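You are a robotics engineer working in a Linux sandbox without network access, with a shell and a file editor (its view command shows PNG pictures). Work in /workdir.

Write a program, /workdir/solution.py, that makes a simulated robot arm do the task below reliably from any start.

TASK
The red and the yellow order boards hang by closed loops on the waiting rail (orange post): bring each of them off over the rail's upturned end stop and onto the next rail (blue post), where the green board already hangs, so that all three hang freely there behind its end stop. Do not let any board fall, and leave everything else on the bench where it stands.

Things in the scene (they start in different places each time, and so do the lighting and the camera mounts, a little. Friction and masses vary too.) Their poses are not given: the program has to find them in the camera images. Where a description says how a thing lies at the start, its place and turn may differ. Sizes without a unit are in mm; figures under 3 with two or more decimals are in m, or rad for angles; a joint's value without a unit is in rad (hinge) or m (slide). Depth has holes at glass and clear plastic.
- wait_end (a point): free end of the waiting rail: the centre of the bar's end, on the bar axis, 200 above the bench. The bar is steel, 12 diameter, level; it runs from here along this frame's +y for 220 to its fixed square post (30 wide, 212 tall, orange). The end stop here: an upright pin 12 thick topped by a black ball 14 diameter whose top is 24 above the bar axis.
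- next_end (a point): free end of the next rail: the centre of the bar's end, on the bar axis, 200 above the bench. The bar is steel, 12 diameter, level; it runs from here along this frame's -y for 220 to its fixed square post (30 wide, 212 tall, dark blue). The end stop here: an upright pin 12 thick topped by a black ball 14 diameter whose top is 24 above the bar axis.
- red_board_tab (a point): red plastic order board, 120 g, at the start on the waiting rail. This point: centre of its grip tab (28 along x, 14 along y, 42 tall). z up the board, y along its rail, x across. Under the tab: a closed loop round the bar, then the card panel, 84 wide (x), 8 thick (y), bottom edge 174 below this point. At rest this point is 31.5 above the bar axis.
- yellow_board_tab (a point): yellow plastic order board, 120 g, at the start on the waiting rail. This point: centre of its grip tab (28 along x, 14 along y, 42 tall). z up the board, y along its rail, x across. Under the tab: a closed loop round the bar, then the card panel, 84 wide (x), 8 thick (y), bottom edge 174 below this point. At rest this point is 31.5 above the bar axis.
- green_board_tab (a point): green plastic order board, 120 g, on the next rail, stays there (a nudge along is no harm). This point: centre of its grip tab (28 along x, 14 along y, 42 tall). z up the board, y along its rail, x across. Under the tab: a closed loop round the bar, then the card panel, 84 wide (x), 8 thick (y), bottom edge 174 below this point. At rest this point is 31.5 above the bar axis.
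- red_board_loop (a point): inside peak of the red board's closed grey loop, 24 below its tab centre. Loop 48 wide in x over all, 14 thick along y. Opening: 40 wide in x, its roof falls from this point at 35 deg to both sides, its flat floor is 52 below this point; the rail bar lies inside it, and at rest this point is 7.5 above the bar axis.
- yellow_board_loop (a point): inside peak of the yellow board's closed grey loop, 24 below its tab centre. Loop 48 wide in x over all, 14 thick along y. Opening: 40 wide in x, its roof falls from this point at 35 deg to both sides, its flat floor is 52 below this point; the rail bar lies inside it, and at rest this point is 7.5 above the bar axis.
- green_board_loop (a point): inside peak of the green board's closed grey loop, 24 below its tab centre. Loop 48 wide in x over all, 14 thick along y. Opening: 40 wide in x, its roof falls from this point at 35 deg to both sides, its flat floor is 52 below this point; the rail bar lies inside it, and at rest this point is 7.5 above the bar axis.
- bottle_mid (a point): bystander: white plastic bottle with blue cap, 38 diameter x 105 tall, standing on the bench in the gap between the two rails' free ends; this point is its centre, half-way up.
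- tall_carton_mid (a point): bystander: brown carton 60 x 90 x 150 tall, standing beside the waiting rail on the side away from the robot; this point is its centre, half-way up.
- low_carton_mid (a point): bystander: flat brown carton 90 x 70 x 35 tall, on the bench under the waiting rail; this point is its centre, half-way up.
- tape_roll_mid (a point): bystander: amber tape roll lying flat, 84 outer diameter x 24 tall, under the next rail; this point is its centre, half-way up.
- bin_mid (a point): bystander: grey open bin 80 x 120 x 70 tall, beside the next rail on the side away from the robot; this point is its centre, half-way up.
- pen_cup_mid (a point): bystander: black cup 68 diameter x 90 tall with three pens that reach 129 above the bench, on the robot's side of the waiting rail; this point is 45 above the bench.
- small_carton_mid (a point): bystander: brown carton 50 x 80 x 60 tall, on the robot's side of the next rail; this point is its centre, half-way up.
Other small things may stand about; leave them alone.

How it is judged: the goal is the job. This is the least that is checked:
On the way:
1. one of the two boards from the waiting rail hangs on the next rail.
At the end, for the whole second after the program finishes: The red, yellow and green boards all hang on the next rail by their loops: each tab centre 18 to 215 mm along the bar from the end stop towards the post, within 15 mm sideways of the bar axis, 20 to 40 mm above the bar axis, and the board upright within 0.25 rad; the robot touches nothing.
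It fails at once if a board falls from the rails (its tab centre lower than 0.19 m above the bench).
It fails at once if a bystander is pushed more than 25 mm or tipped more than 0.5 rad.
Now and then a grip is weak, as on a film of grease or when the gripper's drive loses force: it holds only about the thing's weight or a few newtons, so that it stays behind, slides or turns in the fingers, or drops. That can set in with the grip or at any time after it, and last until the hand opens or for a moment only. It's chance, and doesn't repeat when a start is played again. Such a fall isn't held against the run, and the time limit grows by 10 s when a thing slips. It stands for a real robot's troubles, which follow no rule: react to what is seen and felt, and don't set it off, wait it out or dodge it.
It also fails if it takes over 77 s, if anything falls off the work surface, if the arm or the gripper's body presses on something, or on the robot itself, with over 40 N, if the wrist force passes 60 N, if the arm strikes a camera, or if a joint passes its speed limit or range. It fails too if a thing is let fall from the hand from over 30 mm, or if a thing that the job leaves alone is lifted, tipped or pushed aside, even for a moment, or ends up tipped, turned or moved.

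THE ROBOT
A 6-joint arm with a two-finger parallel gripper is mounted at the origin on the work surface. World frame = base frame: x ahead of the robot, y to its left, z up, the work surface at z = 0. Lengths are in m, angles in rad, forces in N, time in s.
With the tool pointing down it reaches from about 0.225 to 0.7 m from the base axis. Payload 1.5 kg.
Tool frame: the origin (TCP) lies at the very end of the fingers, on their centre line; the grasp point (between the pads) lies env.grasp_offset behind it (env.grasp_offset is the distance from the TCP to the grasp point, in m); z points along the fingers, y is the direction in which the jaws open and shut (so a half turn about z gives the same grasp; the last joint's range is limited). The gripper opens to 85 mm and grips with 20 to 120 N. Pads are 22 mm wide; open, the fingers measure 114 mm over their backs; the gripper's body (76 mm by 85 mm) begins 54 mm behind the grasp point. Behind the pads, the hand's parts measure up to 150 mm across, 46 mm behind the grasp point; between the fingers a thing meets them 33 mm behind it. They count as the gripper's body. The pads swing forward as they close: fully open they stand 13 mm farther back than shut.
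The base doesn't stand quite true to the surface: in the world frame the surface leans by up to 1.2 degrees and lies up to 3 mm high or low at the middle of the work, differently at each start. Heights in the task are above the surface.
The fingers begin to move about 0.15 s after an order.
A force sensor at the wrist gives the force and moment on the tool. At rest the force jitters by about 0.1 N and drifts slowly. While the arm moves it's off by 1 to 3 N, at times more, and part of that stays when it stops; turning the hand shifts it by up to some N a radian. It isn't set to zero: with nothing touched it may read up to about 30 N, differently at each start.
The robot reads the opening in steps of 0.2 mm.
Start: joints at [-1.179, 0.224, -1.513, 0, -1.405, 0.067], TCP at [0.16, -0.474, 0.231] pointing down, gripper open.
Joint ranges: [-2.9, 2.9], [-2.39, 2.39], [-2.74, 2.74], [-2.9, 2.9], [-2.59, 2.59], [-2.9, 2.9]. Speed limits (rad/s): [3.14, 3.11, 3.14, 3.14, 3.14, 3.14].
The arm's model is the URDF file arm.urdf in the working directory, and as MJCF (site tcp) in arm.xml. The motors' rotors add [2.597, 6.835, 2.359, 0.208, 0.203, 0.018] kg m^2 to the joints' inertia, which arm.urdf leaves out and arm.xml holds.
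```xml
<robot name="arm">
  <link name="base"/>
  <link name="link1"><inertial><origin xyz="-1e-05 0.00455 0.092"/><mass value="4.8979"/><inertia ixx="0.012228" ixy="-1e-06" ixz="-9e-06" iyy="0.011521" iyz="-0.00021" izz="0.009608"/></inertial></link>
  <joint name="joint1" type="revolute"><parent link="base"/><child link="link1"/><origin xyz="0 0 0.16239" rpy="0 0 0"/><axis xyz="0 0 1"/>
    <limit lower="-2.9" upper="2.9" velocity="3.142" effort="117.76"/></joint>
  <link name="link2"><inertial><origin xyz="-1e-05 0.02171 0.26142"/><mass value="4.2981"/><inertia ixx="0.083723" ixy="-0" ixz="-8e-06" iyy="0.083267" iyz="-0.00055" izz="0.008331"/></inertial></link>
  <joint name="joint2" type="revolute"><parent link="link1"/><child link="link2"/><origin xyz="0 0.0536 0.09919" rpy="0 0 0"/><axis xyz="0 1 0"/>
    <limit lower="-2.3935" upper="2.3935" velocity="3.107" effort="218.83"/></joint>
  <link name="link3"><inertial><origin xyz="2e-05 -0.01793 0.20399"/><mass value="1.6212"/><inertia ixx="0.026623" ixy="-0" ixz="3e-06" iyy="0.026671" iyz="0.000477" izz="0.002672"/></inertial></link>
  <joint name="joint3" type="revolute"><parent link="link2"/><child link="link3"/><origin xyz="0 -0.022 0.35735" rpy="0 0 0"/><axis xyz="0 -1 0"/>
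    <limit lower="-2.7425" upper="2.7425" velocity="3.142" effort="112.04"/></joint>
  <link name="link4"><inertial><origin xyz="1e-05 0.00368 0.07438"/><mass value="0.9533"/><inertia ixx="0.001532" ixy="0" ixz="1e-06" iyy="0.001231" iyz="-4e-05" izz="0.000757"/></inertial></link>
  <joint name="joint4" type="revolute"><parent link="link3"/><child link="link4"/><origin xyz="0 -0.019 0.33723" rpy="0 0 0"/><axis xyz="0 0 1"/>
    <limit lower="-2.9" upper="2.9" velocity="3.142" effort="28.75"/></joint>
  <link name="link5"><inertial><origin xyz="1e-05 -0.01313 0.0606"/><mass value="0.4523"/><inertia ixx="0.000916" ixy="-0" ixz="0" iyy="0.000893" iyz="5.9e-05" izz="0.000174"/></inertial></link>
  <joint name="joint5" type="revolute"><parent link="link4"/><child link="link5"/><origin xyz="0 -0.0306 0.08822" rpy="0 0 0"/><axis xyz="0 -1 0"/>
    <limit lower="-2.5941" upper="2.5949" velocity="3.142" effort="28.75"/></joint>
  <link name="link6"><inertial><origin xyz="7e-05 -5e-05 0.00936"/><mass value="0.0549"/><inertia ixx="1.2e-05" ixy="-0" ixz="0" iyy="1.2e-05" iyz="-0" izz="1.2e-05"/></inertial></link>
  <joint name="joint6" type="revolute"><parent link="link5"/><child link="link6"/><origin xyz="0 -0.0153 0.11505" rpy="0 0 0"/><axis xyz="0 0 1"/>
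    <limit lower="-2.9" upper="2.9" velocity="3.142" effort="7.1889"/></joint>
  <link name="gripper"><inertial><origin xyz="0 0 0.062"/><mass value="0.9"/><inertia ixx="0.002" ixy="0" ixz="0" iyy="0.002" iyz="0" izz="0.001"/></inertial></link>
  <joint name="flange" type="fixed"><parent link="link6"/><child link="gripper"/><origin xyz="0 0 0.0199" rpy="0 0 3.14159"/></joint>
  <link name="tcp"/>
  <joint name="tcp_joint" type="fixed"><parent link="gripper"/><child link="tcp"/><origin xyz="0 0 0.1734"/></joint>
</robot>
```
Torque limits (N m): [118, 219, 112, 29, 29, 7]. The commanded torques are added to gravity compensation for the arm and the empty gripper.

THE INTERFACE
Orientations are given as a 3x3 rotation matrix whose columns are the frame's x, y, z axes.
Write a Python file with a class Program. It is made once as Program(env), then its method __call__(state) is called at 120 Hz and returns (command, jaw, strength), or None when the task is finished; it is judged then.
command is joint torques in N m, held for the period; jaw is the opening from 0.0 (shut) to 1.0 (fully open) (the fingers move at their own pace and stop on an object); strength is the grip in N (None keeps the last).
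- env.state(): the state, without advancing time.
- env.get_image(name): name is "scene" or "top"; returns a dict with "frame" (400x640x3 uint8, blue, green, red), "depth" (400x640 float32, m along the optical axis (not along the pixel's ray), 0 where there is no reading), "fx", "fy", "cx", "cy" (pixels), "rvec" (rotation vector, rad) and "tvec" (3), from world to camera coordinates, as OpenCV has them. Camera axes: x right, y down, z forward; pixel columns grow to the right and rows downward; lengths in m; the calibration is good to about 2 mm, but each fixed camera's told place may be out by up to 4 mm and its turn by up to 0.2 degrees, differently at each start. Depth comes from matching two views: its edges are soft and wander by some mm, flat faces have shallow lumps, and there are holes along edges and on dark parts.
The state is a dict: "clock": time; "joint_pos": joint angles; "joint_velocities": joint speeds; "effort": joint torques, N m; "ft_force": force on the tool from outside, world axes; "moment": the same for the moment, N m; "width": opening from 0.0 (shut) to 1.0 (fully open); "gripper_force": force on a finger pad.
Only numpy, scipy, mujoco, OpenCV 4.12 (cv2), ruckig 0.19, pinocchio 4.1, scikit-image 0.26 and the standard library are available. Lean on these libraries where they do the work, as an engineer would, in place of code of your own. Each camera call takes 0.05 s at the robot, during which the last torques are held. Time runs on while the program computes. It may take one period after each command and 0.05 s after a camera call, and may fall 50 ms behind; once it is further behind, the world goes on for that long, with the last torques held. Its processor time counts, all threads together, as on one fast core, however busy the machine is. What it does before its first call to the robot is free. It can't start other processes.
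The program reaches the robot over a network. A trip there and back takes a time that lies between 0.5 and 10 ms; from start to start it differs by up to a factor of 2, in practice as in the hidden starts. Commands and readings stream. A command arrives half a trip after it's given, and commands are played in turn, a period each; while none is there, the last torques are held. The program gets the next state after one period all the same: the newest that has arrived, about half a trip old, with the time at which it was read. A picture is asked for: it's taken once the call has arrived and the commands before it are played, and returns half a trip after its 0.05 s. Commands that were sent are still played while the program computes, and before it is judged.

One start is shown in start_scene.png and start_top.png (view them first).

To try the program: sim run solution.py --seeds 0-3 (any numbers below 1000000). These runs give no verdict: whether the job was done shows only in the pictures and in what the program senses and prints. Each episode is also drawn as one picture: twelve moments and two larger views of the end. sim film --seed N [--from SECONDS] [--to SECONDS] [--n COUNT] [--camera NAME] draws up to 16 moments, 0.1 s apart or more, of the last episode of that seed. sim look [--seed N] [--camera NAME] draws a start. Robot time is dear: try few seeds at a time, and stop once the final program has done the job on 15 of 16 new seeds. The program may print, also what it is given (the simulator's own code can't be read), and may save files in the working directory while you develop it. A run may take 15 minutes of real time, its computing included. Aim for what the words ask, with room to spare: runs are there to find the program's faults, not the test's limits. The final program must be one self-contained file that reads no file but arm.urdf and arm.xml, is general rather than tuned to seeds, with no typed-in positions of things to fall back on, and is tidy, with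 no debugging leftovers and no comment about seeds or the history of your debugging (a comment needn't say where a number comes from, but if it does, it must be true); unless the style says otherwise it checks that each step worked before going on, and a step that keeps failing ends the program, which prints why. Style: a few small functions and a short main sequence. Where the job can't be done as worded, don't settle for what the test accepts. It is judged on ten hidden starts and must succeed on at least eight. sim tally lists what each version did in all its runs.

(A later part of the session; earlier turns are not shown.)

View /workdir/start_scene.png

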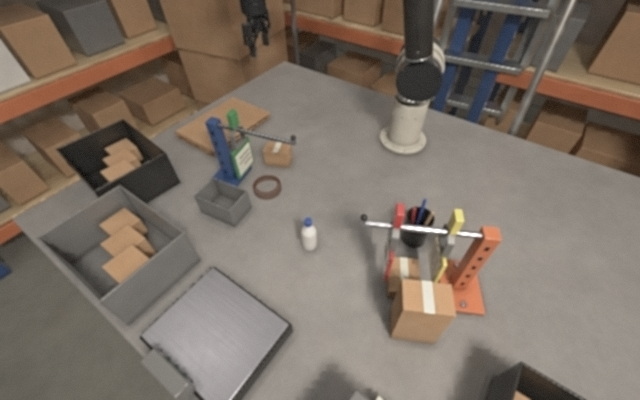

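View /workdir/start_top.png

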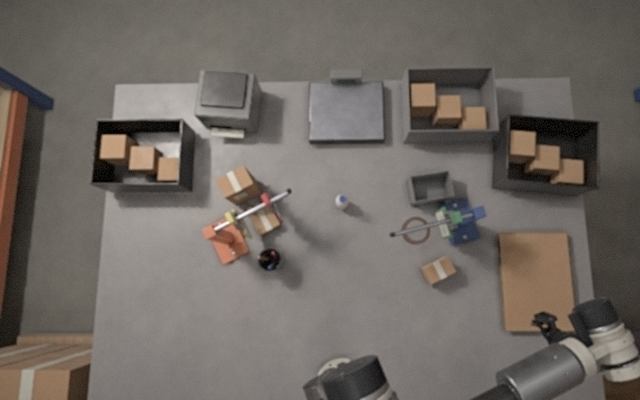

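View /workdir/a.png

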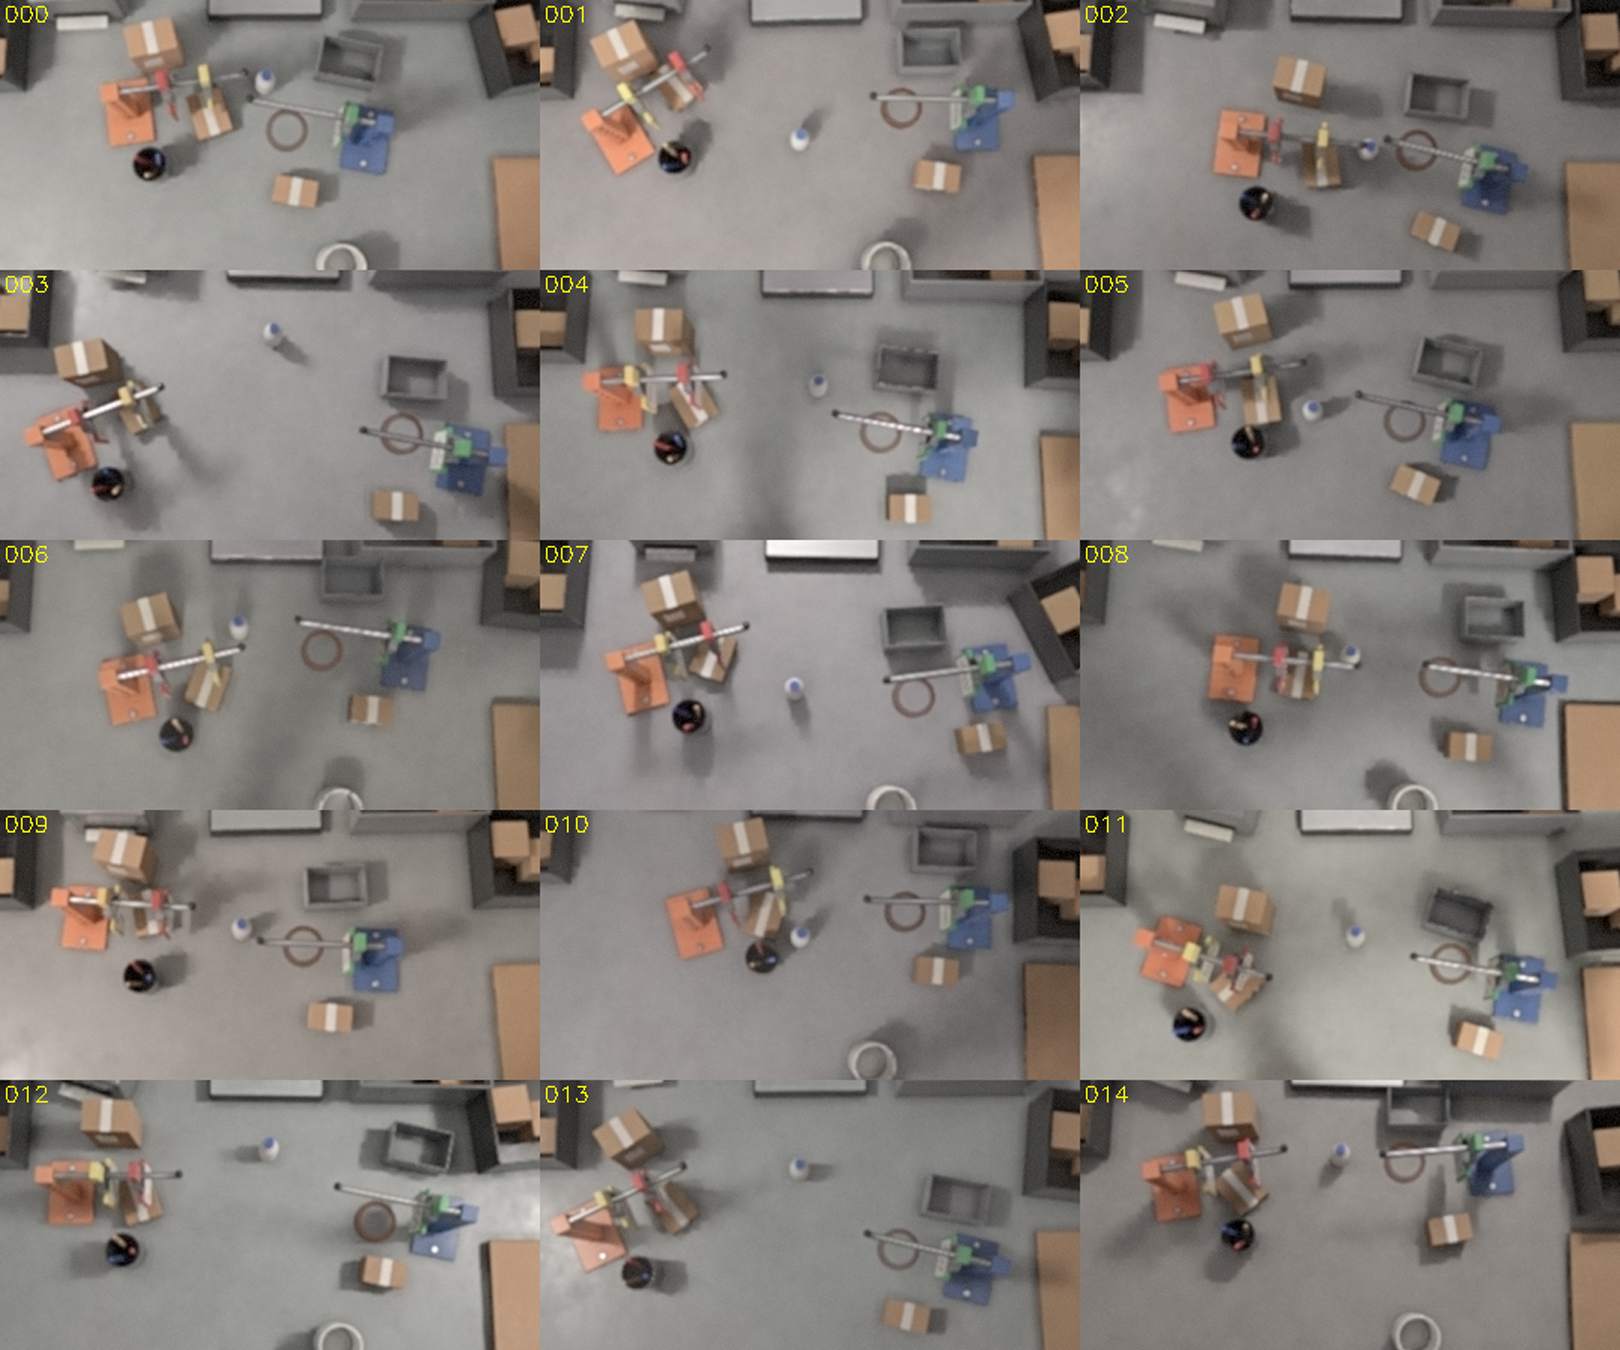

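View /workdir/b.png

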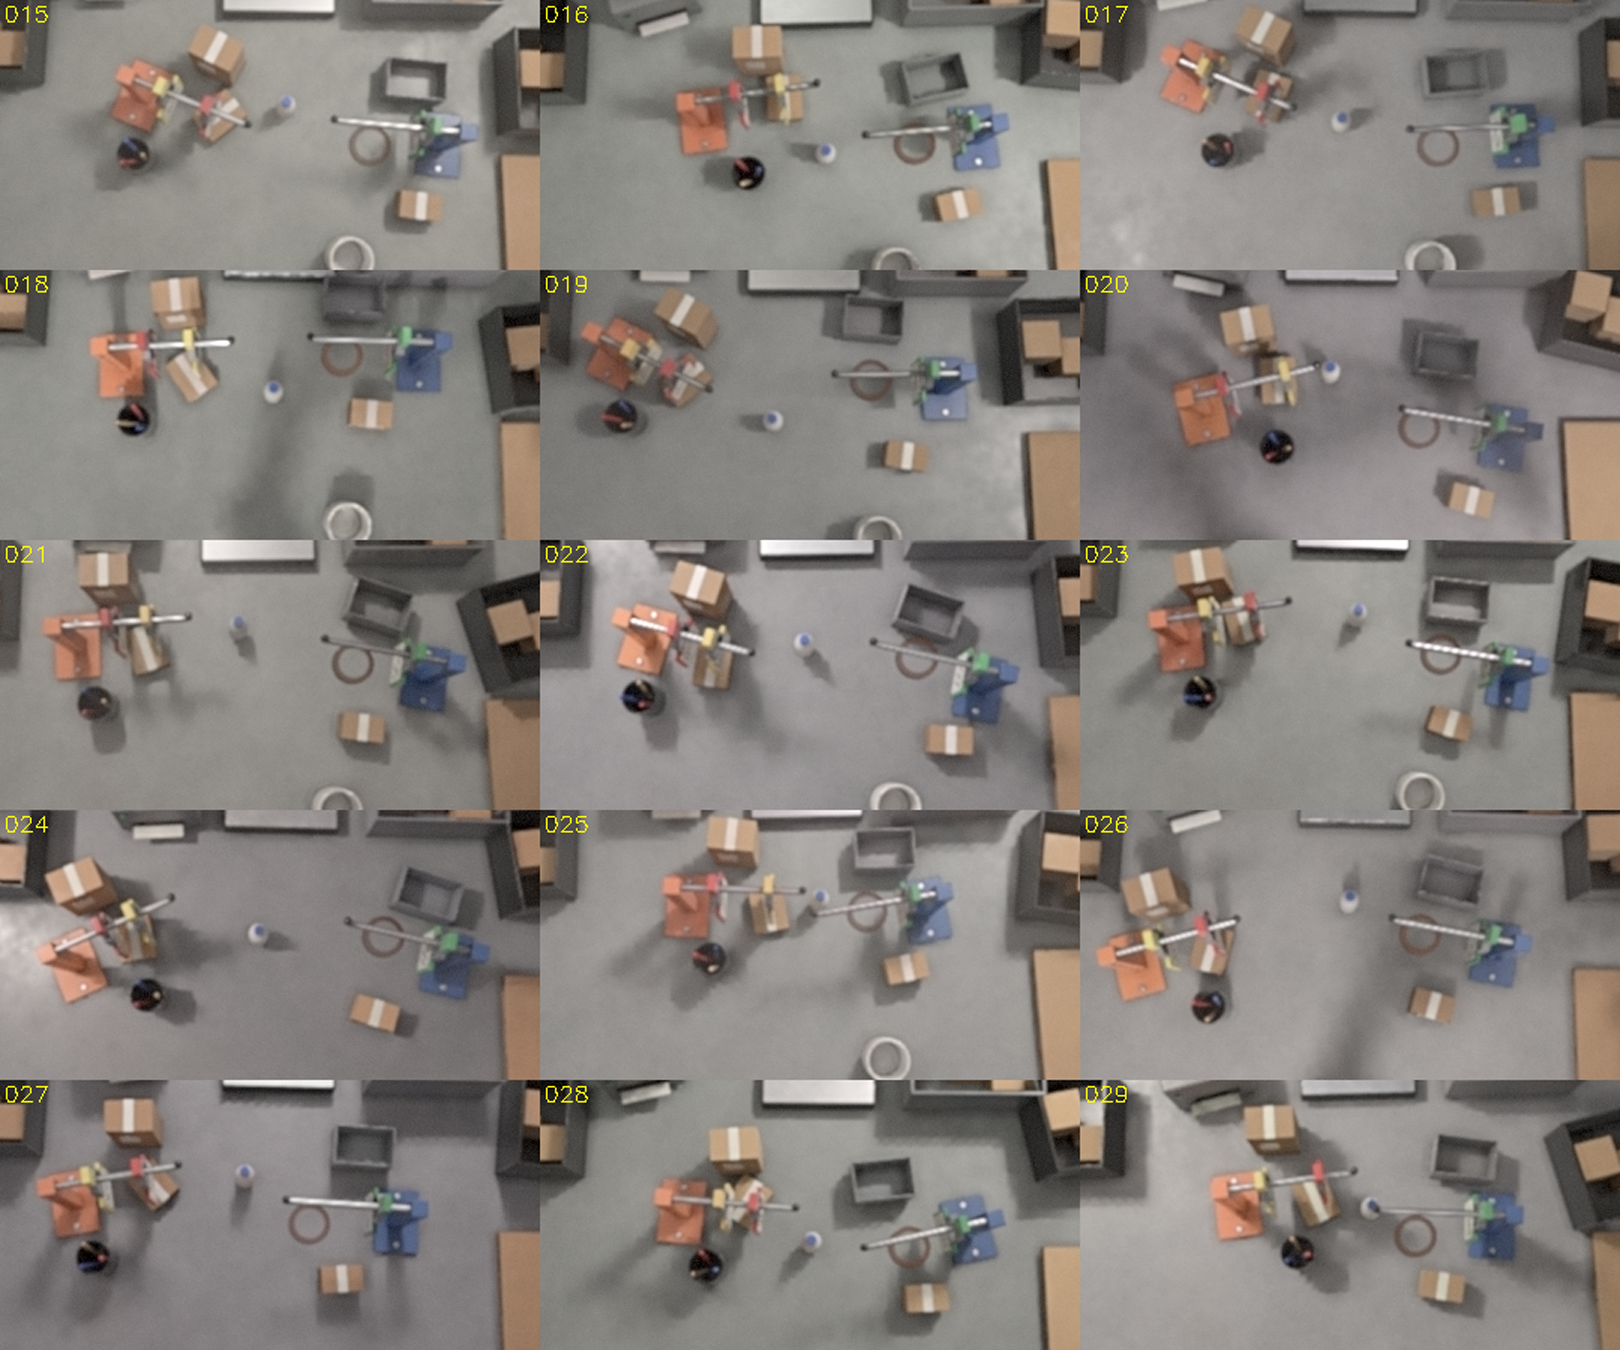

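```bash
cd /workdir; cat > v3.py <<'E'
import numpy as np, pickle, glob, cv2,sys
def cloud(im):
    R=cv2.Rodrigues(np.array(im['rvec']))[0]
    v,u=np.mgrid[:400,:640]; z=im['depth']
    P=np.stack([(u-im['cx'])/im['fx']*z,(v-im['cy'])/im['fy']*z,z],-1)
    return (P-np.ravel(im['tvec']))@R
d=pickle.load(open('data/s002.pkl','rb'))
x0,y0,w,h=235,90,200,140
T=[]
for k in range(3):
    im=d['scene',k]
    Z=cloud(im)[...,2]; c=cv2.applyColorMap(np.clip(Z/0.28*255,0,255).astype(np.uint8),cv2.COLORMAP_TURBO); c[im['depth']==0]=0
    T.append(c[y0:y0+h,x0:x0+w])
T.append(np.mean([d['scene',k]['frame'] for k in range(3)],0).astype(np.uint8)[y0:y0+h,x0:x0+w])
cv2.imwrite('a.png',cv2.resize(np.vstack([np.hstack(T[:2]),np.hstack(T[2:])]),None,fx=4,fy=4,interpolation=cv2.INTER_NEAREST))
for f in sorted(glob.glob('data/s*.pkl'))[:12]:
    d=pickle.load(open(f,'rb')); o=[]
    for n in ('scene','top'):
        P=cloud(d[n,0]).reshape(-1,3); P=P[(abs(P[:,2])<.025)&(P[:,0]>.2)&(P[:,0]<.65)&(abs(P[:,1])<.45)]
        A=np.c_[P[:,0]-.48,P[:,1],np.ones(len(P))]; m=np.ones(len(P),bool)
        for t in (.01,.006,.006,.005):
            c=np.linalg.lstsq(A[m],P[m,2],rcond=None)[0]; r=P[:,2]-A@c; m=abs(r)<t
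        o+= list(c*1e3)+[r[m].std()*1e3]
    print(f,np.round(o,1))
E
python v3.py
```

View /workdir/a.png

```text
data/s000.pkl [-3.3 13.   6.1  1.8  0.7 12.5  5.2  2.5]
data/s001.pkl [-15.9   0.2   0.    1.8 -16.5   3.3  -2.2   2.5]
data/s002.pkl [ 2.3 16.  -3.1  1.8  7.4 14.5  1.7  2.5]
data/s003.pkl [18.1  4.  -6.4  1.8 21.2  3.9  1.4  2.5]
data/s004.pkl [-14.3  -2.8   5.2   1.8 -12.4  -2.7   2.7   2.5]
data/s005.pkl [-3.8 15.7 -2.3  1.8  2.3 17.7 -2.1  2.5]
data/s006.pkl [-14.    3.1   4.1   1.8 -13.6   0.5  11.    2.5]
data/s007.pkl [ 6.7 16.2 -1.   1.7 13.2 14.4  2.3  2.5]
data/s008.pkl [-5.7 -5.9  1.9  1.7 -5.8 -2.8  3.8  2.5]
data/s009.pkl [-13.5  -4.8  -1.9   1.8  -9.1  -6.5   1.8   2.5]
data/s010.pkl [-11.1   7.4   4.1   1.7 -12.9   9.8   0.7   2.5]
data/s011.pkl [ 4.6 -7.  -3.6  1.7  5.3 -6.7 -3.3  2.5]
```

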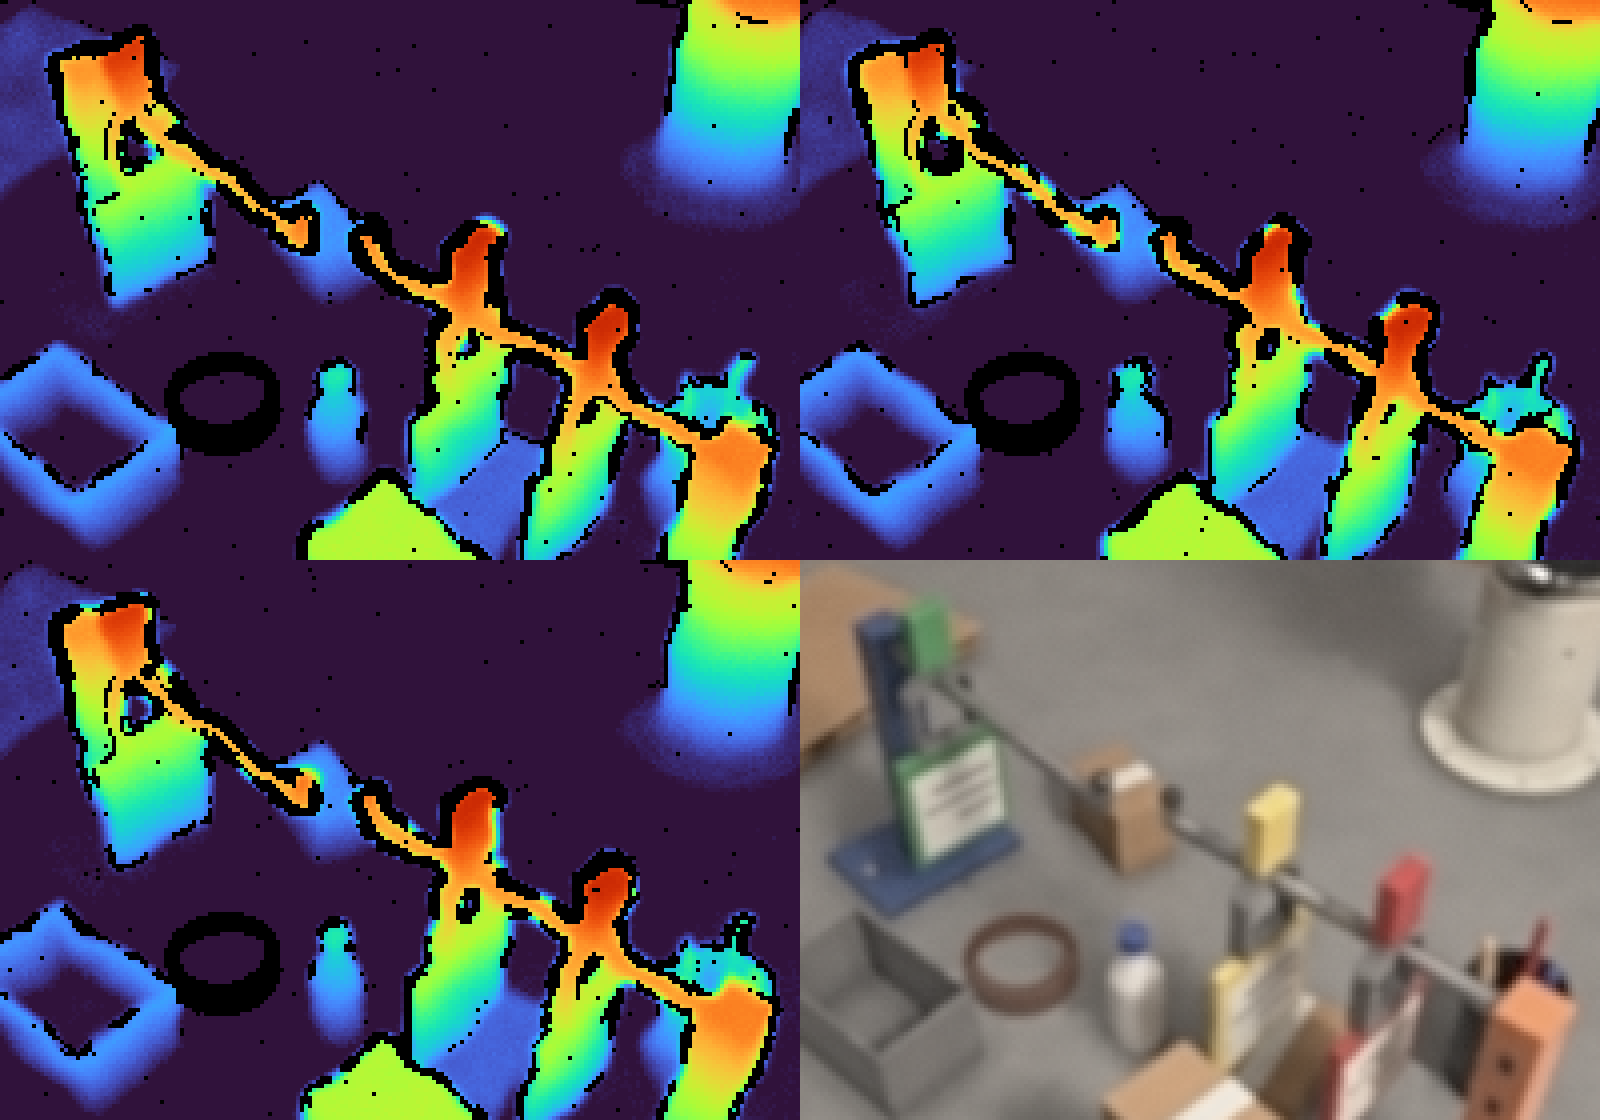

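```bash
cd /workdir; cat > per.py <<'E'
import numpy as np, pickle, glob, cv2, warnings
from scipy.optimize import least_squares
np.set_printoptions(suppress=True,linewidth=200,precision=1)
def cloud(ims):
    im=ims[0]; R=cv2.Rodrigues(np.array(im['rvec']))[0]
    D=np.sort(np.stack([i['depth'] for i in ims]),0); n=(D>0).sum(0); N=len(ims)
    z=np.take_along_axis(D,np.clip(N-n+(n-1)//2,0,N-1)[None],0)[0]
    z[n<=N//2]=0
    v,u=np.mgrid[:400,:640]
    P=(np.stack([(u-im['cx'])/im['fx']*z,(v-im['cy'])/im['fy']*z,z],-1)-np.ravel(im['tvec']))@R
    fr=np.mean([i['frame'] for i in ims],0).astype(np.uint8)
    hsv=cv2.cvtColor(fr,cv2.COLOR_BGR2HSV)
    m=(z>0)&(P[...,0]>.2)&(P[...,0]<.72)&(abs(P[...,1])<.55)
    return P[m],hsv[m],-R.T@np.ravel(im['tvec']),fr
def plane(P):
    P=P[(abs(P[:,2])<.025)&(P[:,0]<.65)&(abs(P[:,1])<.45)]
    A=np.c_[P[:,:2],np.ones(len(P))]; m=np.ones(len(P),bool)
    for t in (.01,.006,.004,.004,.004):
        c=np.linalg.lstsq(A[m],P[m,2],rcond=None)[0]; m=abs(P[:,2]-A@c)<t
    n=np.array([-c[0],-c[1],1]);n/=np.linalg.norm(n); y=np.cross(n,[1,0,0]);y/=np.linalg.norm(y)
    return np.c_[np.cross(y,n),y,n],np.array([0,0,c[2]])
def load(f,n):
    d=pickle.load(open(f,'rb')); ims=[d[k] for k in d if k[0]==n]
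    P,H,c,fr=cloud(ims); R,o=plane(P)
    return (P-o)@R,H,(c-o)@R,R,o,ims[0],fr
if __name__=='__main__':
    import matplotlib
E
python -c "import matplotlib" ; cat > v4.py <<'E'
from per import *
import sys
fs=sorted(glob.glob('data/s*.pkl'))
# hue histograms of the high points
for n in ('scene','top'):
    Hs=[]
    for f in fs:
        P,H,*_=load(f,n); m=(P[:,2]>.19)&(P[:,2]<.26)&(abs(P[:,1])<.48)&(P[:,0]<.66); Hs.append(H[m])
    H=np.vstack(Hs); h=np.histogram2d((H[:,1]),(H[:,0].astype(int)+10)%180,bins=(128,180),range=((0,256),(0,180)))[0]
    im=cv2.resize(cv2.applyColorMap((np.log1p(h)/np.log1p(h.max())*255).astype(np.uint8),cv2.COLORMAP_TURBO),None,fx=5,fy=4,interpolation=0)
    for x in range(0,180,10): cv2.putText(im,str(x-10),(x*5,500),0,.4,(255,255,255))
    for y in range(0,256,20): cv2.putText(im,str(y),(860,y*2),0,.4,(255,255,255))
    cv2.imwrite(n+'.png',im)
cv2.imwrite('a.png',np.vstack([cv2.imread('scene.png'),cv2.imread('top.png')]))
T=[]
for f in [fs[i] for i in (0,2,25)]:
    im=np.zeros((500,1400,3),np.uint8)
    for n,c in (('scene',(0,255,0)),('top',(0,0,255))):
        P,H,*_=load(f,n); Q=P[P[:,2]>.185]
        for p in Q:
            cv2.circle(im,(int(700-p[1]*2200),int(130-(p[0]-.5)*2200)),1,c,-1)
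        for p in P[(P[:,2]>.15)&(P[:,0]<.6)]:
            cv2.circle(im,(int(700-p[1]*2200),int(490-(p[2]-.15)*2200)),1,c,-1)
    T.append(im)
cv2.imwrite('b.png',np.vstack(T))
E
python v4.py
```

View /workdir/a.png

View /workdir/b.png

```text
Traceback (most recent call last):
  File "<string>", line 1, in <module>
    import matplotlib
ModuleNotFoundError: No module named 'matplotlib'
```

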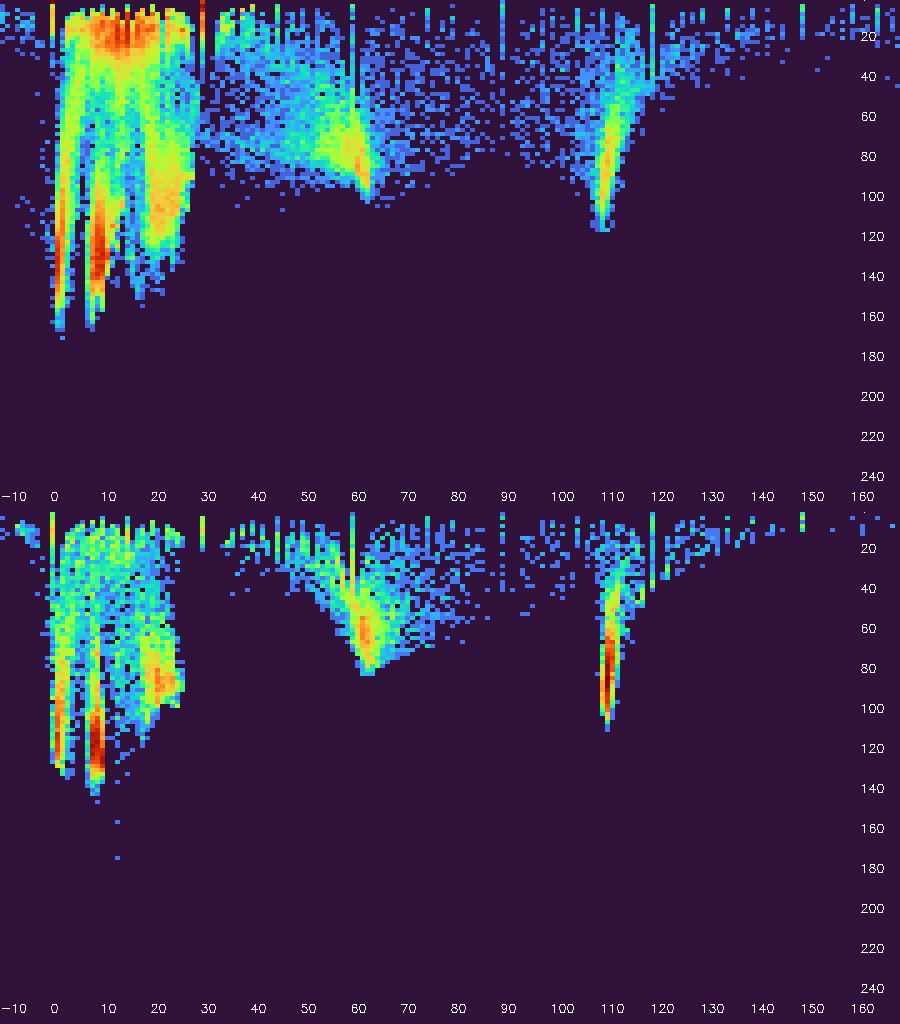

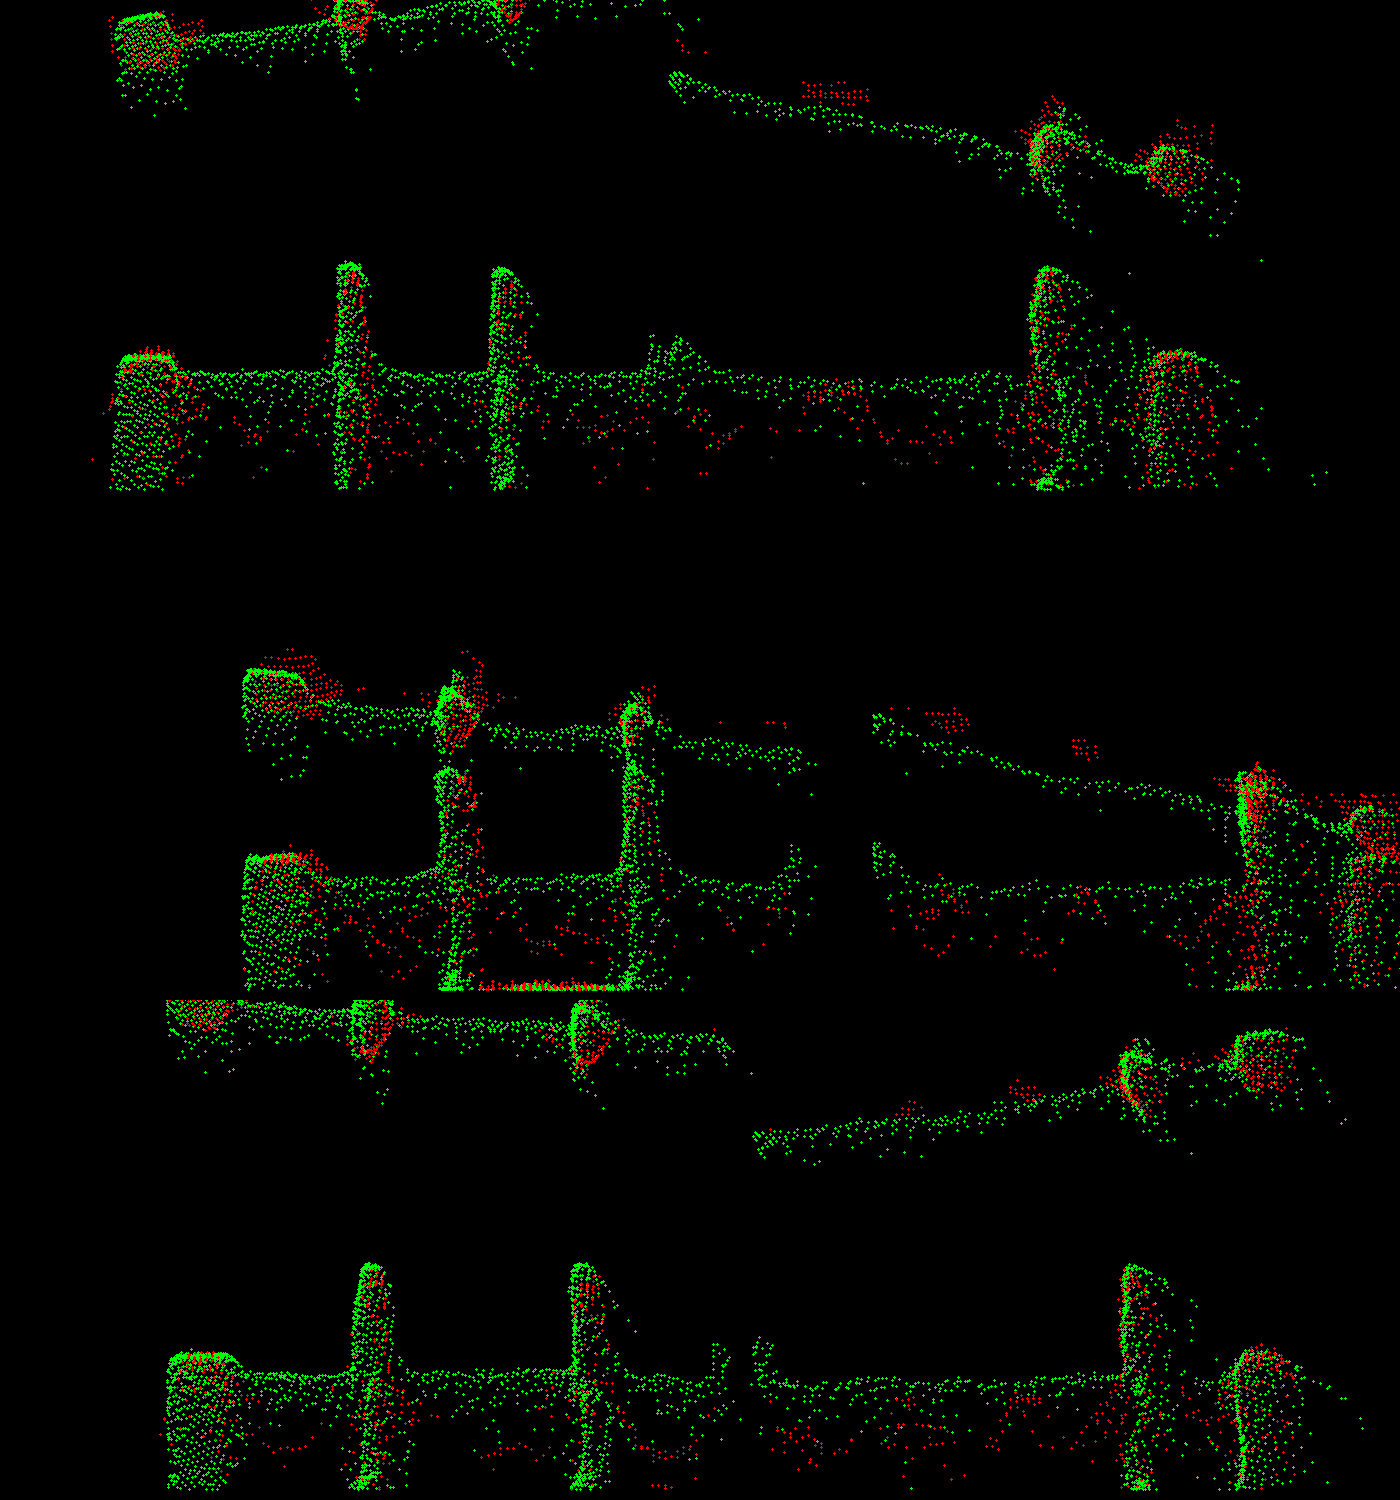

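```bash
cd /workdir; cat > per2.py <<'E'
import numpy as np, pickle, glob, cv2
from scipy import ndimage
np.set_printoptions(suppress=True,linewidth=220,precision=1)
HUE=dict(red=(-4,4),orange=(6,13),yellow=(16,30),green=(45,72),blue=(102,118))
class View:
    def __init__(s,ims):
        im=ims[0]; R=cv2.Rodrigues(np.array(im['rvec']))[0]
        D=np.sort(np.stack([i['depth'] for i in ims]),0); n=(D>0).sum(0); N=len(ims)
        z=np.take_along_axis(D,np.clip(N-n+(n-1)//2,0,N-1)[None],0)[0]
        v,u=np.mgrid[:400,:640]
        rays=np.stack([(u-im['cx'])/im['fx'],(v-im['cy'])/im['fy'],np.ones(u.shape)],-1)@R
        eye=-R.T@np.ravel(im['tvec'])
        P=(eye+rays*z[...,None])[::2,::2].reshape(-1,3)
        P=P[(abs(P[:,2])<.025)&(P[:,0]>.2)&(P[:,0]<.65)&(abs(P[:,1])<.45)]
        A=np.c_[P[:,:2],np.ones(len(P))]; m=np.ones(len(P),bool)
        for t in (.01,.006,.004,.004,.004):
            c=np.linalg.lstsq(A[m],P[m,2],rcond=None)[0]; m=abs(P[:,2]-A@c)<t
        n=np.array([-c[0],-c[1],1]);n/=np.linalg.norm(n); y=np.cross(n,[1,0,0]);y/=np.linalg.norm(y)
        s.B=np.c_[np.cross(y,n),y,n]; s.c=c
        s.eye=(eye-[0,0,c[2]])@s.B; s.rays=rays@s.B; s.P=s.eye+s.rays*z[...,None]; s.z=z
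        s.Rc=R@s.B; s.im=im
        s.fr=np.mean([i['frame'] for i in ims],0).astype(np.float32)
        hsv=cv2.cvtColor(s.fr,cv2.COLOR_BGR2HSV); s.h=(hsv[...,0]/2+10)%180-10; s.s=hsv[...,1]; s.v=hsv[...,2]
        s.ok=(z>0)&(s.P[...,0]>.25)&(s.P[...,0]<.7)&(abs(s.P[...,1])<.52)
    def at(s,h,rays=None):
        r=s.rays if rays is None else rays
        return (s.eye+r*((h-s.eye[2])/r[...,2:]))[...,:2]
    def px(s,p):
        c=(np.asarray(p)-s.eye)@s.Rc.T; return c[...,:2]/c[...,2:]*s.im['fx']+[s.im['cx'],s.im['cy']]
    def col(s,n,sat=.22): return (s.h>HUE[n][0])&(s.h<HUE[n][1])&(s.s>sat)
def biggest(m):
    L,n=ndimage.label(m); return L==1+np.argmax(np.bincount(L.ravel())[1:])
def rail(V,col):
    H=V.P[...,2]
    post=np.median(V.P[biggest(V.ok&V.col(col)&(H>.2)&(H<.222))],0)[:2]
    Q=V.P[V.ok&(H>.185)&(H<.21)][:,:2]-post
    r=np.hypot(*Q.T); Q=Q[(r>.04)&(r<.22)]
    a=np.arctan2(Q[:,1],Q[:,0]); A=np.radians(np.arange(-180,180,.5))
    sc=[((abs(Q@[-np.sin(t),np.cos(t)])<.005)&(Q@[np.cos(t),np.sin(t)]>0)).sum() for t in A]
    t=A[np.argmax(sc)]; u=np.array([np.cos(t),np.sin(t)])
    return post,u
def barline(V,post,u):
    H=V.P[...,2]; X=V.at(.2)
    for it in range(3):
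        n=np.array([-u[1],u[0]]); s=(X-post)@u; l=(X-post)@n
        m=(V.z>0)&(H>.13)&(H<.21)&(s>.03)&(s<.21)&(abs(l)<.012)&(V.s<.25)
        k=np.polyfit(s[m],l[m],1); post=post+k[1]*n; u=u+k[0]*n; u/=np.linalg.norm(u)
    return post,u
def ball(V,guess,rad=.014):
    g=np.log(V.fr.mean(2)+10); sig=.007*V.im['fx']/np.linalg.norm(V.eye-[*guess,.217])/1.41
    L=ndimage.gaussian_laplace(g,sig)*sig**2
    X=V.at(.217); m=np.linalg.norm(X-guess,axis=-1)<rad
    i,j=np.unravel_index(np.argmax(L*m),m.shape)
    w=np.clip(L[i-3:i+4,j-3:j+4]-.5*L[i,j],0,None)
    return (X[i-3:i+4,j-3:j+4]*w[...,None]).sum((0,1))/w.sum(),L[i,j]
def tab(V,col):
    H=V.P[...,2]; core=biggest(V.ok&V.col(col)&(H>.22)&(H<.265))
    m=ndimage.binary_dilation(core,iterations=4)&V.col(col,.6*np.median(V.s[core]))
    return V.at(.2315)[biggest(m)].mean(0)
if __name__=='__main__':
  T=[];E=[]
  for f in sorted(glob.glob('data/s*.pkl')):
    d=pickle.load(open(f,'rb')); S,Tp=[View([d[k] for k in d if k[0]==n]) for n in ('scene','top')]
    F={'s':[],'t':[]}; o=[]
    for col in ('orange','blue'):
        p,u=rail(S,col)
        for k,V in (('s',S),('t',Tp)):
            p2,u2=barline(V,p,u); b,q=ball(V,p2+.232*u2); F[k].append(b)
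            o+=[(b-p2)@u2*1e3,(b-p2)@[-u2[1],u2[0]]*1e3,q*100]
            c=V.px([*b,.217]); M=np.array([[8,0,80-8*c[0]],[0,8,80-8*c[1]]]); a=cv2.warpAffine(V.fr.astype(np.uint8),M,(160,160),flags=cv2.INTER_CUBIC); cv2.circle(a,(80,80),2,(0,0,255)); T.append(a)
    for col in ('red','yellow','green'):
        for k,V in (('s',S),('t',Tp)): F[k].append(tab(V,col))
    D=(np.array(F['s'])-F['t'])*1e3; E.append(D-D.mean(0))
    print(f[6:9],np.array(o),'| mean',D.mean(0),(D-D.mean(0)).ravel())
  print(np.mean(E,0).ravel(),np.std(E,0).ravel())
  cv2.imwrite('a.png',np.vstack([np.hstack(T[12*i:12*i+12]) for i in range(10)]))
E
python per2.py
```

View /workdir/a.png

```text
000 [233.    1.3  27.6 234.7   5.6  19.3 228.7  -4.8  28.3 231.3   2.8  27.8] | mean [-8.8 -1.9] [ 4.   3.3  3.4  0.5 -3.8 -1.9 -1.9 -2.8 -1.7  0.8]
001 [223.1   3.3  53.6 217.2   0.9  18.  229.1  -7.1  43.  230.4   4.5  37.6] | mean [ 5.6 -4.4] [ 0.7  1.1  2.5  2.9 -4.1 -2.5  2.6 -4.9 -1.7  3.4]
002 [235.1   2.6  34.2 239.8  -2.6  32.3 227.3  -6.   24.  222.4   4.1  36.3] | mean [-5.3  3.4] [ 2.3  1.7  5.3  1.9 -4.9 -1.9 -3.1 -1.9  0.3  0.3]
003 [233.8  -0.   39.9 237.8  -2.8  42.7 226.8  -5.6  23.8 224.7   3.8  45.3] | mean [-3.3  2.8] [ 4.6  2.1  4.3 -0.3 -2.7  1.7 -7.2  0.5  1.1 -3.9]
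004 [232.7   4.7  40.  235.7  -1.6  40.9 232.6  -2.8  29.8 228.4   1.3  41.7] | mean [1.2 2.1] [ 2.3  1.1  1.5  1.9  7.3  0.5 -6.5 -0.1 -4.5 -3.5]
005 [233.8   5.5  42.3 234.9   1.   23.4 227.3  -7.   39.5 225.3   4.2  34.6] | mean [-0.9 -0.8] [ 4.4  2.4  5.9  2.  -5.4 -0.6 -3.3 -1.9 -1.5 -1.9]
006 [232.    4.1  38.3 235.5   0.7  34.4 227.7  -4.6  22.1 225.3  -0.1  35.5] | mean [1.6 2.3] [ 5.6  2.6  3.9 -0.2 -7.6 -2.  -3.2 -2.   1.4  1.6]
007 [234.1   1.9  28.1 236.6   0.3  44.9 230.5  -1.6  26.8 228.4   1.6  46.5] | mean [-2.8  1.6] [ 5.4  1.7  2.   0.3 -4.6 -2.3 -3.2  1.5  0.5 -1.2]
Traceback (most recent call last):
  File "/workdir/per2.py", line 66, in <module>
    p,u=rail(S,col)
        ~~~~^^^^^^^
  File "/workdir/per2.py", line 35, in rail
    post=np.median(V.P[biggest(V.ok&V.col(col)&(H>.2)&(H<.222))],0)[:2]
                       ~~~~~~~^^^^^^^^^^^^^^^^^^^^^^^^^^^^^^^^^
  File "/workdir/per2.py", line 32, in biggest
    L,n=ndimage.label(m); return L==1+np.argmax(np.bincount(L.ravel())[1:])
                                      ~~~~~~~~~^^^^^^^^^^^^^^^^^^^^^^^^^^^^
ValueError: attempt to get argmax of an empty sequence
```

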